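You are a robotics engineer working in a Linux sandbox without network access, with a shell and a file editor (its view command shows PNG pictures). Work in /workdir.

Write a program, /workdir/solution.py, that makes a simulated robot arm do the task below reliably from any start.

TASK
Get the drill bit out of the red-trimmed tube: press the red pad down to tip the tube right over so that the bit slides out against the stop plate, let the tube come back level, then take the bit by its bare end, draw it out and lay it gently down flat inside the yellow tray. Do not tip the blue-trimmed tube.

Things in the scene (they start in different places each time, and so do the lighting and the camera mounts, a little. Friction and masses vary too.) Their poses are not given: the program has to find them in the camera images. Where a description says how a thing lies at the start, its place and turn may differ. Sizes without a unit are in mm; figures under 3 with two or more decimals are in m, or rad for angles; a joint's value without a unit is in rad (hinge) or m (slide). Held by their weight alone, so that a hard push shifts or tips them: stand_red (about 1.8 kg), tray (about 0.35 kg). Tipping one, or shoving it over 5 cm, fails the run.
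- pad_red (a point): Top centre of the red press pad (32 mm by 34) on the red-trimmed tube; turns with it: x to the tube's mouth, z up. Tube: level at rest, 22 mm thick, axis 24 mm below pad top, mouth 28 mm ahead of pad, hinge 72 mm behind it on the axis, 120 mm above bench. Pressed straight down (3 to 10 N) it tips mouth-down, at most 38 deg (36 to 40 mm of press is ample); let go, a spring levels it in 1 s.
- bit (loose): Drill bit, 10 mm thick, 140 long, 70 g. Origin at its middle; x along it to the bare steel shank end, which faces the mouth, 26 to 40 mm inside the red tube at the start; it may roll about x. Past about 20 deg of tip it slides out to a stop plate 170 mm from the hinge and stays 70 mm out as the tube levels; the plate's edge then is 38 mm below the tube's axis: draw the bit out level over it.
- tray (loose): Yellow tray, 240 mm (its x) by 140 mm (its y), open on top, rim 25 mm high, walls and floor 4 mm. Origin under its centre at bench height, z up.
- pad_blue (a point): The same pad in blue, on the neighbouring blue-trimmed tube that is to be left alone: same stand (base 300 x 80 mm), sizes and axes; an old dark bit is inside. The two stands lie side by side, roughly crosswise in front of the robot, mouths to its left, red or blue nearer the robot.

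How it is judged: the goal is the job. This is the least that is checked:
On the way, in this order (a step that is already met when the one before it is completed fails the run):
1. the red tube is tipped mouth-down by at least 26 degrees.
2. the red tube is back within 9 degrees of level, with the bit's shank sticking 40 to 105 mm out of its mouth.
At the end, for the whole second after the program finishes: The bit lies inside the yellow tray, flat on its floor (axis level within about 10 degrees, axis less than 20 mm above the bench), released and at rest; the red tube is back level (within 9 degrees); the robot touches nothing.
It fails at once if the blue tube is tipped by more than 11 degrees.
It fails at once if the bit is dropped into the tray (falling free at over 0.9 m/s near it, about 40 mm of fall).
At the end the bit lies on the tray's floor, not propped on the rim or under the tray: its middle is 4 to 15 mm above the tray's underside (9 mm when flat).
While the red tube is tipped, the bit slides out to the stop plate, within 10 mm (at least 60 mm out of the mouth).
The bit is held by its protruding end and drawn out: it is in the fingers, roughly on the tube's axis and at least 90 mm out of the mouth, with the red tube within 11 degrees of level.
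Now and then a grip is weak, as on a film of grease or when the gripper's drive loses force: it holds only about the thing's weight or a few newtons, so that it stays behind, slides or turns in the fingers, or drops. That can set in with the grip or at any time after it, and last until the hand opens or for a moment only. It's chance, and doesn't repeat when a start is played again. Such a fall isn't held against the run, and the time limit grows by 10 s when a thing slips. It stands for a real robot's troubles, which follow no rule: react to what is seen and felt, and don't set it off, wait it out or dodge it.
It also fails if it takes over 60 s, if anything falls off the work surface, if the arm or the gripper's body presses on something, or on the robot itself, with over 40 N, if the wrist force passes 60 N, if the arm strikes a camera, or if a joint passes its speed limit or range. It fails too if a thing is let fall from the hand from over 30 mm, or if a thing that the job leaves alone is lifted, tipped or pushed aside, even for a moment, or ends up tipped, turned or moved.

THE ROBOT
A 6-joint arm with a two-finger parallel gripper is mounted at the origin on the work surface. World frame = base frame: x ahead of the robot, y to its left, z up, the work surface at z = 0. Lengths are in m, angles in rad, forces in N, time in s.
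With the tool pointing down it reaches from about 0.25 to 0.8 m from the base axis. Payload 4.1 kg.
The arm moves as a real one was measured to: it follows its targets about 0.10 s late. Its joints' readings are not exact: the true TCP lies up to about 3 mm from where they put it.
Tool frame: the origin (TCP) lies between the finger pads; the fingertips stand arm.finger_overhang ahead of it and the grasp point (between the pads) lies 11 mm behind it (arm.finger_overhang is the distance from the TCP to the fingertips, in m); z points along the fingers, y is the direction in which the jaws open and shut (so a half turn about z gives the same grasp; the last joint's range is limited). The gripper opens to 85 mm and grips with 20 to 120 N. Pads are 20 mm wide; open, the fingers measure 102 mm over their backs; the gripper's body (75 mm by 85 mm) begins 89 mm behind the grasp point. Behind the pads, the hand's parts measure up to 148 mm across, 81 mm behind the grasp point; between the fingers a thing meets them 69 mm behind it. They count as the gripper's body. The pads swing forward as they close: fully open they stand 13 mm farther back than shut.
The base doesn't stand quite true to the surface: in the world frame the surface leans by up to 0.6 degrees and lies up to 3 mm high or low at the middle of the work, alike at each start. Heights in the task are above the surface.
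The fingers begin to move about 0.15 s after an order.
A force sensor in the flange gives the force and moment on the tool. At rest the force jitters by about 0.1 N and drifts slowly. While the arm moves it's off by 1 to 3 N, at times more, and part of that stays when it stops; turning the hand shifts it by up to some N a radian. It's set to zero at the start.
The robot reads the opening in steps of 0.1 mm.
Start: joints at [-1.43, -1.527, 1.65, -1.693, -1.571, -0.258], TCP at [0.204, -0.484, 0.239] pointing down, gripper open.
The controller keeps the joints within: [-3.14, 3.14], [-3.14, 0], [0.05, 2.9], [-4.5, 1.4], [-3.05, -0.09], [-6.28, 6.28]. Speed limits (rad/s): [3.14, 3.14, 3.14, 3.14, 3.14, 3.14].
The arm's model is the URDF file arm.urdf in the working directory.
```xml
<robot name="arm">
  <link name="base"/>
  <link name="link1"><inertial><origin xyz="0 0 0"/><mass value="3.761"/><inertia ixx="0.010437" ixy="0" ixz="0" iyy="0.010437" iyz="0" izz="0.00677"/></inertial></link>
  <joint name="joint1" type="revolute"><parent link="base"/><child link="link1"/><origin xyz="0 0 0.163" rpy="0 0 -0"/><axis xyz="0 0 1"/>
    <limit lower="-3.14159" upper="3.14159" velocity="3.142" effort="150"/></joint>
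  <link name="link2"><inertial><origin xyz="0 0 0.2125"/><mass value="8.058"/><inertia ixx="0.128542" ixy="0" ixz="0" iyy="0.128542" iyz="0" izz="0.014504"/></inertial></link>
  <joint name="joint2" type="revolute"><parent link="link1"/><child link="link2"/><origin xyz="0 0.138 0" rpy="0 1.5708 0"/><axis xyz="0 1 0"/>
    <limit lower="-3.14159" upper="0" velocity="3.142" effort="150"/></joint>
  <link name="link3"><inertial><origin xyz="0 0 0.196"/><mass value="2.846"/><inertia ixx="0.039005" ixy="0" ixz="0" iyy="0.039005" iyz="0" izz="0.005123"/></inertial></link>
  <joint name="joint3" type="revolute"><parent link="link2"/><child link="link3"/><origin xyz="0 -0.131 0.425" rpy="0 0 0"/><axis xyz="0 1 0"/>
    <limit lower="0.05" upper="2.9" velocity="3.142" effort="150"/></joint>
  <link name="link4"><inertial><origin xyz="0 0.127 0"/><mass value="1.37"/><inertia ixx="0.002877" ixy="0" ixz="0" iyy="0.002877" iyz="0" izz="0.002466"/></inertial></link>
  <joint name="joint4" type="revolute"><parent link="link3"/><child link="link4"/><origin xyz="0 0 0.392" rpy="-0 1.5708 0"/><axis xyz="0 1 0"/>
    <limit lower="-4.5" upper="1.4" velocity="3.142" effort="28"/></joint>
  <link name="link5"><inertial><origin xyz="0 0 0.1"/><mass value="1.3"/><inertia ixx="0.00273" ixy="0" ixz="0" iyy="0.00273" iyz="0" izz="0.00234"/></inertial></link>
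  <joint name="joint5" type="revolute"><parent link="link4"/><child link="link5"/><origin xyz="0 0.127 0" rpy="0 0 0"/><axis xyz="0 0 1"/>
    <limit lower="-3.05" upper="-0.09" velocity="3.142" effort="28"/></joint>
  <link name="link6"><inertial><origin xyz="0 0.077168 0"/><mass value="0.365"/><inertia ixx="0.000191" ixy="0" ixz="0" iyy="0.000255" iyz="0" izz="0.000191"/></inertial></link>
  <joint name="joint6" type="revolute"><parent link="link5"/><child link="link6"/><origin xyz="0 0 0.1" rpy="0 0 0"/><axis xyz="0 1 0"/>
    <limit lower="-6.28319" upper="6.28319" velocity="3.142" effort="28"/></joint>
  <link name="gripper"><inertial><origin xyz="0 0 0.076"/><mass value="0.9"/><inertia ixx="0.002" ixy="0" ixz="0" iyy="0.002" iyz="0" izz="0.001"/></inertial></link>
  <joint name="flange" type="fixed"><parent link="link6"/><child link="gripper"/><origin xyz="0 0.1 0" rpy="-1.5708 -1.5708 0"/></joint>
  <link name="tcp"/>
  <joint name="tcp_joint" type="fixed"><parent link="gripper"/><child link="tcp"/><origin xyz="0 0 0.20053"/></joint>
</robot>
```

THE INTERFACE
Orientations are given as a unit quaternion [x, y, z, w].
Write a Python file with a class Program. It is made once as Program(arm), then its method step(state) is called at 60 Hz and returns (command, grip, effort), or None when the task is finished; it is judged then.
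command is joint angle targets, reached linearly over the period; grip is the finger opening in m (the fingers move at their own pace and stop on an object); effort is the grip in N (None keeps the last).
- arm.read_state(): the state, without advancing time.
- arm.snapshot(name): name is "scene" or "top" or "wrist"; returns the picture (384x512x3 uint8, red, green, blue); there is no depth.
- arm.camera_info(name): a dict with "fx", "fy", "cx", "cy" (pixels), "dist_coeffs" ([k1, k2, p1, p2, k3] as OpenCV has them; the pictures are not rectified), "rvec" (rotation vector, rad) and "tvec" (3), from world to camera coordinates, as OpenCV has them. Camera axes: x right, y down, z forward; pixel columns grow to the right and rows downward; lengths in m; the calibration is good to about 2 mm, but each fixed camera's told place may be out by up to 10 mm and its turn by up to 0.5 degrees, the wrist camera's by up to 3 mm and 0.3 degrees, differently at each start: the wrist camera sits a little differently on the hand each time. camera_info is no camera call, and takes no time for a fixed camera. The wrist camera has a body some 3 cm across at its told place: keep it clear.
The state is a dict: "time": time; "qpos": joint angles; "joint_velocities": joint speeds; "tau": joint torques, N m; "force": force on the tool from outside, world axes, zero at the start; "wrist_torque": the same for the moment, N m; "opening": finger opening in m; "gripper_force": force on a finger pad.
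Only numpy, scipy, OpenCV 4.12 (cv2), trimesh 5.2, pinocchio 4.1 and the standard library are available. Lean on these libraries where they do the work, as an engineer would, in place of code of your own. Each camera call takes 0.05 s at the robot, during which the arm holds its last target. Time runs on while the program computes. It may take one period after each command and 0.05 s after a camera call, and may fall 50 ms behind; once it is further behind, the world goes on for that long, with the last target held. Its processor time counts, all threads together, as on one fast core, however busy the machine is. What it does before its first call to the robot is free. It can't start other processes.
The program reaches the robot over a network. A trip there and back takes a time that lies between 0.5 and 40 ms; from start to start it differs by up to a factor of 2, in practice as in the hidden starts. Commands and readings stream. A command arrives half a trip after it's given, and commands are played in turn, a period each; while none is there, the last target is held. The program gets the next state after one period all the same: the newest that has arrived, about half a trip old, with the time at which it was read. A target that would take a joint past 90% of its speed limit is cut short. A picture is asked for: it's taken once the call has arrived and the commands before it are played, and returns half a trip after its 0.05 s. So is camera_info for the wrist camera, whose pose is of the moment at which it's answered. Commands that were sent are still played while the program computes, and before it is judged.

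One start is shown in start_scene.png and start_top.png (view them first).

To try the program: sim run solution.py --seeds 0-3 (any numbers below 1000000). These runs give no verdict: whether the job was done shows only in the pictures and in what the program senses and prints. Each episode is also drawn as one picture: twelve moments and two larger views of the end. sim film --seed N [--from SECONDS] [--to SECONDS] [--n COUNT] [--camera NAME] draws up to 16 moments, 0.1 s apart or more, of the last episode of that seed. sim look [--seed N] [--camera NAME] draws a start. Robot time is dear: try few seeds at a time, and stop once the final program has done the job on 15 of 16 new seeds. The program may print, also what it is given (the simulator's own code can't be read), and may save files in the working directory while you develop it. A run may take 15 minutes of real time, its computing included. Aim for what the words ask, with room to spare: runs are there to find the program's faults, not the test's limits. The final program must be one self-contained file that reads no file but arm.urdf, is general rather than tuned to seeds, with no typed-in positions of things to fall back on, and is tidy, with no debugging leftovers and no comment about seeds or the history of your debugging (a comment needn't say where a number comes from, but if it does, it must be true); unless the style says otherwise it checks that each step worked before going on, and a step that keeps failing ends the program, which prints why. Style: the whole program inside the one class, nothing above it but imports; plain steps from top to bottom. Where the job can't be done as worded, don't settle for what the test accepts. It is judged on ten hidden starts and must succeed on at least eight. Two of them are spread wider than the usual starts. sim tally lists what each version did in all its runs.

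View /workdir/start_scene.png

View /workdir/start_top.png

```bash
cd /workdir; ls -la; sim --help; sim run --help; sim look --help; sim film --help; nproc; python -c "import matplotlib; print(1)"
```

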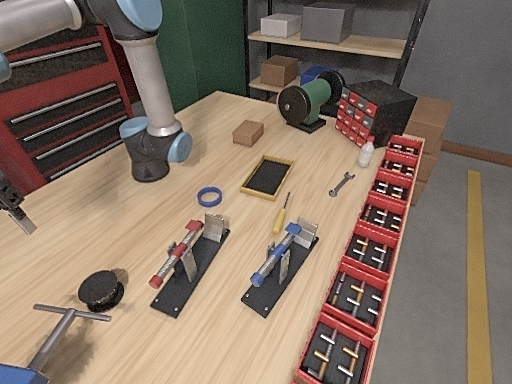

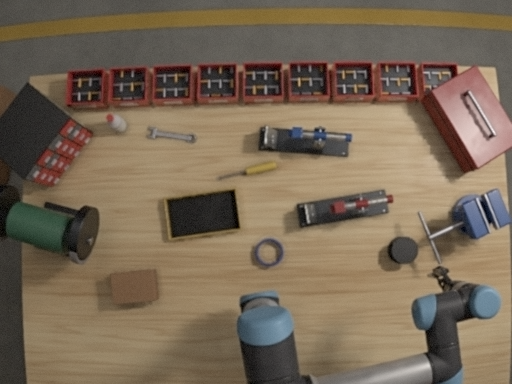

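```text
total 628
drwxr-xr-x  3 agent agent   4096 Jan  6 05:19 .
drwxr-xr-x 23 root  root    4096 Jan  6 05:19 ..
-rw-r--r--  1 agent agent   2854 Jan  1  1970 arm.urdf
drwxr-xr-x  2 agent agent   4096 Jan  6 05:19 pics
-rw-r--r--  1 agent agent 347663 Jan  1  1970 start_scene.png
-rw-r--r--  1 agent agent 277447 Jan  1  1970 start_top.png
usage: sim [-h] {run,look,film,tally} ...

positional arguments:
  {run,look,film,tally}

options:
  -h, --help            show this help message and exit
usage: sim run [-h] [--seeds SEEDS] [--film] program

positional arguments:
  program

options:
  -h, --help     show this help message and exit
  --seeds SEEDS
  --film
usage: sim look [-h] [--seed SEED] [--camera CAMERA]

options:
  -h, --help       show this help message and exit
  --seed SEED
  --camera CAMERA
usage: sim film [-h] [--seed SEED] [--from START] [--to STOP] [--n N]
                [--camera CAMERA]

options:
  -h, --help       show this help message and exit
  --seed SEED
  --from START
  --to STOP
  --n N
  --camera CAMERA
4
Traceback (most recent call last):
  File "<string>", line 1, in <module>
    import matplotlib; print(1)
    ^^^^^^^^^^^^^^^^^
ModuleNotFoundError: No module named 'matplotlib'
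```

```bash
cd /workdir; for s in 0 1 2 3 4 5 6 7; do sim look --seed $s --camera top; done; sim look --seed 0 --camera wrist;  sim look --seed 0 --camera scene; ls pics; sim tally
```

```text
picture: /workdir/pics/look_1.png
picture: /workdir/pics/look_2.png
picture: /workdir/pics/look_3.png
picture: /workdir/pics/look_4.png
picture: /workdir/pics/look_5.png
picture: /workdir/pics/look_6.png
picture: /workdir/pics/look_7.png
picture: /workdir/pics/look_8.png
picture: /workdir/pics/look_9.png
picture: /workdir/pics/look_10.png
look_1.png
look_10.png
look_2.png
look_3.png
look_4.png
look_5.png
look_6.png
look_7.png
look_8.png
look_9.png
no runs yet
```

```bash
cd /workdir; python -c "
import cv2,numpy as np
I=[cv2.imread(f'pics/look_{i}.png') for i in range(1,11)]
print([i.shape for i in I])
cv2.imwrite('m.png',np.vstack([np.hstack(I[k:k+3]) for k in (0,3,6)]))
a=cv2.imread('start_scene.png')[190:330,130:340];cv2.imwrite('m2.png',cv2.resize(a,None,fx=6,fy=6,interpolation=cv2.INTER_CUBIC))
"
```

View /workdir/m.png

View /workdir/m2.png

```text
[(384, 512, 3), (384, 512, 3), (384, 512, 3), (384, 512, 3), (384, 512, 3), (384, 512, 3), (384, 512, 3), (384, 512, 3), (384, 512, 3), (384, 512, 3)]
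```

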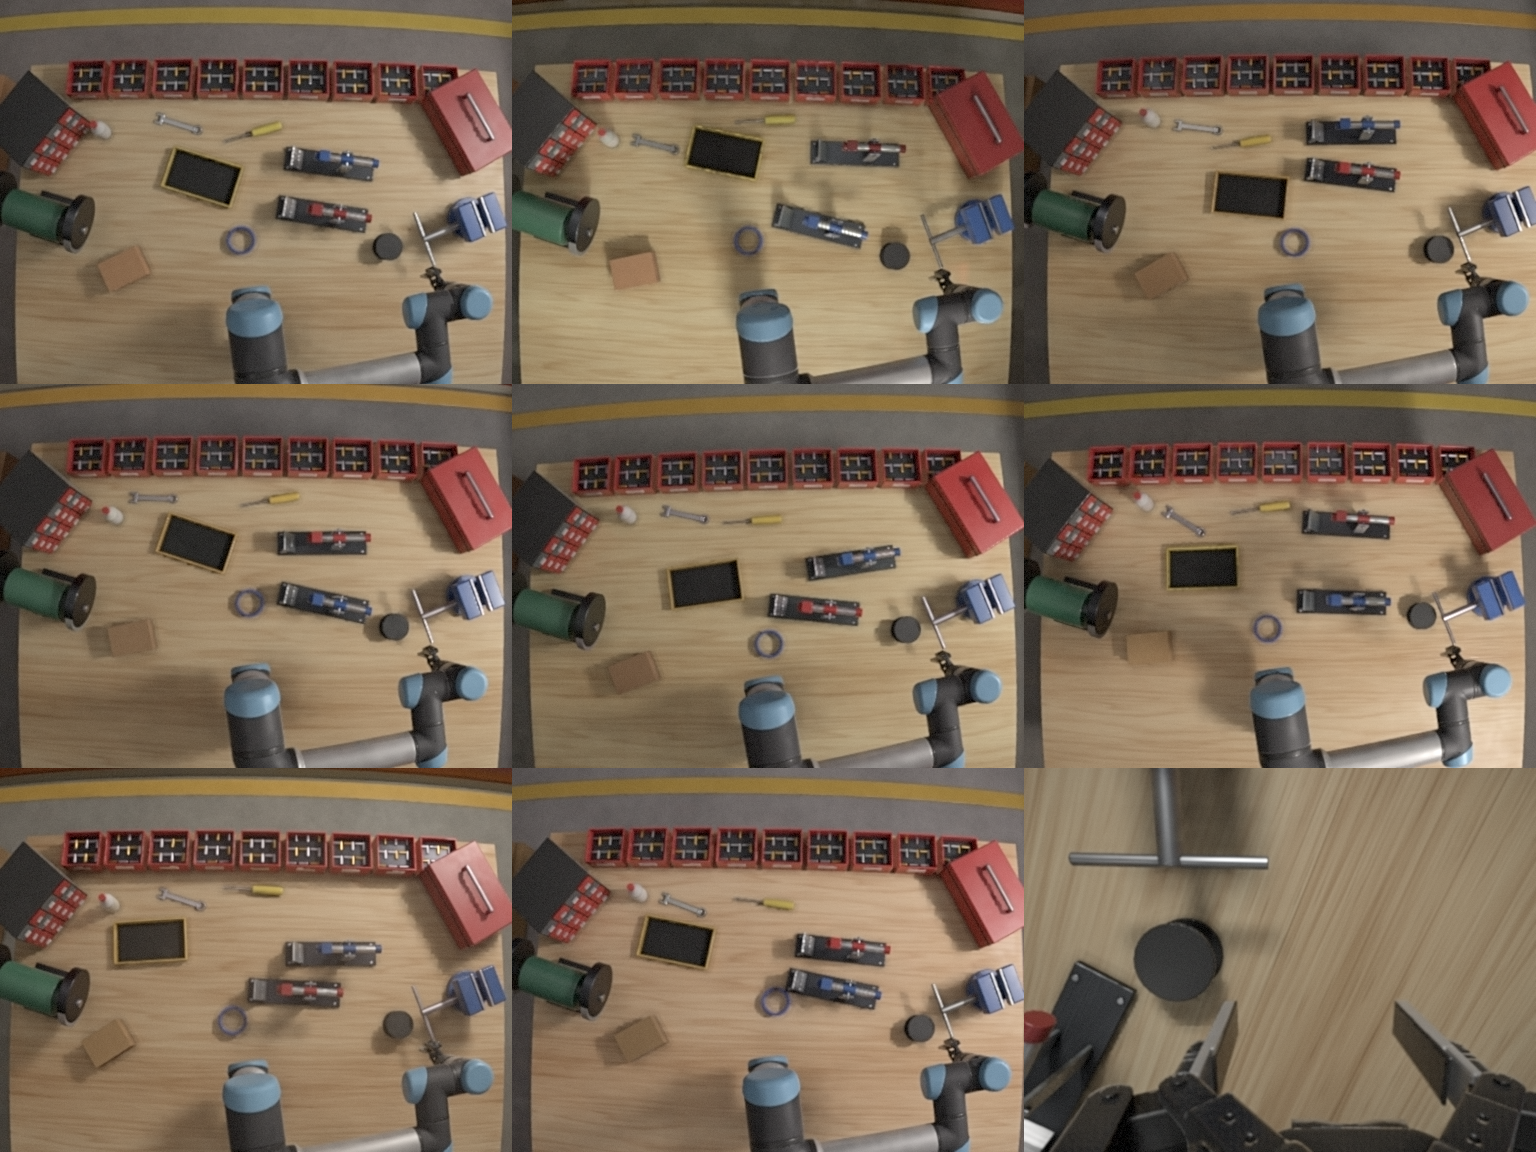

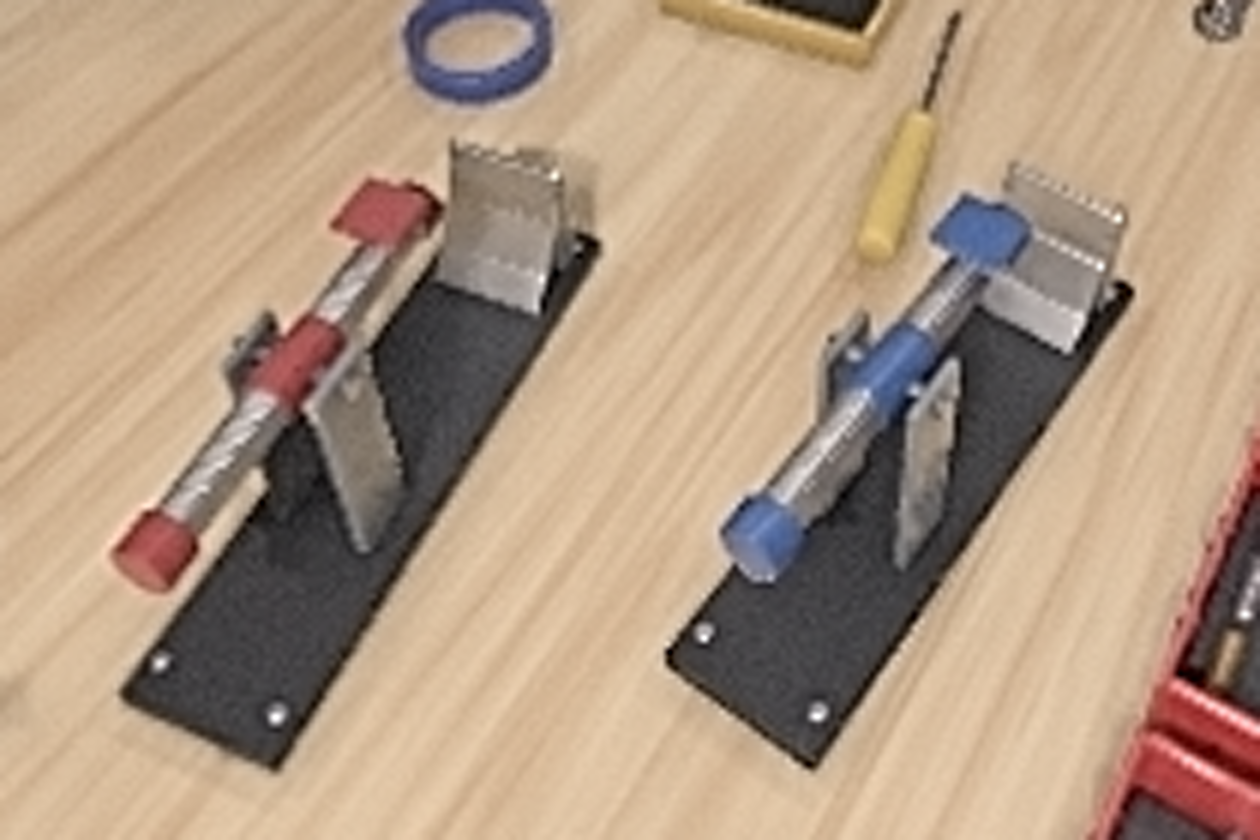

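```bash
cd /workdir; mkdir -p d; cat > probe0.py <<'E'
import numpy as np, cv2, pickle, pinocchio as pin
class Program:
    def __init__(s, arm):
        s.arm=arm
    def step(s, st):
        a=s.arm
        print(st, a.finger_overhang, [x for x in dir(a) if x[0]!='_'])
        D={}
        for n in ('top','scene','wrist'):
            D[n]=(a.snapshot(n),a.camera_info(n)); print(n,D[n][1])
            R=cv2.Rodrigues(np.array(D[n][1]['rvec']))[0]; print(R.T,-R.T@np.array(D[n][1]['tvec']))
        m=pin.buildModelFromUrdf('arm.urdf');d=m.createData()
        pin.framesForwardKinematics(m,d,np.array(st['qpos']));T=d.oMf[m.getFrameId('tcp')].homogeneous
        print(T); C=np.eye(4);C[:3,:3]=R.T;C[:3,3]=-R.T@np.array(D[n][1]['tvec'])
        print(np.linalg.inv(T)@C)
        pickle.dump(D,open('d/p0.pkl','wb'))
        return None
E
sim run probe0.py --seeds 0
```

```text
seed 0: ran (1.51 s)
  peaks (forces smoothed over 0.04 s; joint_speed as a share of its limit): {'wrist_N': 0.02, 'joint_speed': 0.0}
  printed:
    {'time': 0.0, 'qpos': array([-1.4301  , -1.527108,  1.649616, -1.6932  , -1.5708  , -0.25812 ]), 'joint_velocities': array([ 5.52316439e-04, -1.95605773e-04, -1.53270095e-03, -3.91582465e-04,
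           -1.08845225e-03, -9.85755915e-05]), 'tau': array([ 1.07676226e-01, -2.45704007e+01, -2.29734927e+01, -2.52552451e+00,
            1.31542341e-02,  3.96440730e-03]), 'force': array([0., 0., 0.]), 'wrist_torque': array([-4.09593247e-05, -5.76310784e-04,  3.48616387e-04]), 'gripper_force': 0.0, 'opening': 0.08536} 0.008 ['Unreachable', 'camera_info', 'finger_overhang', 'read_state', 'snapshot']
    top {'fx': 499.31415104382364, 'fy': 499.31415104382364, 'cx': 261.9495565304658, 'cy': 189.09235198999008, 'dist_coeffs': array([-0.2167635,  0.       ,  0.       ,  0.       ,  0.       ]), 'rvec': array([ 2.17544712, -2.15805695,  0.10751167]), 'tvec': array([-0.00793531,  0.50810359,  1.59921839])}
    [[ 0.00819863 -0.99467586  0.10272642]
     [-0.99996076 -0.00781042  0.00418074]
     [-0.00335615 -0.10275666 -0.99470086]] [ 0.34118145 -0.01065242  1.64292831]
    scene {'fx': 264.2873172216747, 'fy': 264.2873172216747, 'cx': 255.3601452964113, 'cy': 191.18788503235564, 'dist_coeffs': array([0.01716742, 0.        , 0.        , 0.        , 0.        ]), 'rvec': array([ 2.22429653,  0.63667852, -0.28752879]), 'tvec': array([-0.41117315, -0.09763702,  1.14623769])}
    [[ 0.8483184   0.35080724 -0.39659824]
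     [ 0.52948559 -0.56338795  0.63422317]
     [-0.00094859 -0.74801624 -0.66367974]] [ 0.83765338 -0.56426777  0.68731063]
    wrist {'fx': 337.75077186803753, 'fy': 337.75077186803753, 'cx': 260.51955342579487, 'cy': 195.48616712034254, 'dist_coeffs': array([0.02909333, 0.        , 0.        , 0.        , 0.        ]), 'rvec': array([-0.60996791,  3.01015751,  0.36771999]), 'tvec': array([0.01507546, 0.47802786, 0.55101289])}
    [[-9.21108878e-01 -3.77820865e-01 -9.38606838e-02]
     [-3.89305037e-01  8.94028961e-01  2.21706575e-01]
     [ 1.48799616e-04  2.40756332e-01 -9.70585579e-01]] [ 0.24621349 -0.54366498  0.41971469]
    [[ 3.88331219e-01 -9.21519866e-01 -2.26820634e-05  2.03854995e-01]
     [-9.21519860e-01 -3.88331219e-01  1.08628193e-04 -4.83785075e-01]
     [-1.08911191e-04 -2.12817465e-05 -9.99999994e-01  2.39148707e-01]
     [ 0.00000000e+00  0.00000000e+00  0.00000000e+00  1.00000000e+00]]
    [[ 1.05697425e-03 -9.70611301e-01 -2.40650338e-01  7.16099762e-02]
     [ 9.99999427e-01  9.84953831e-04  4.19556150e-04 -1.57847984e-02]
     [-1.70196468e-04 -2.40650644e-01  9.70611786e-01 -1.80573450e-01]
     [ 0.00000000e+00  0.00000000e+00  0.00000000e+00  1.00000000e+00]]
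1 run
```

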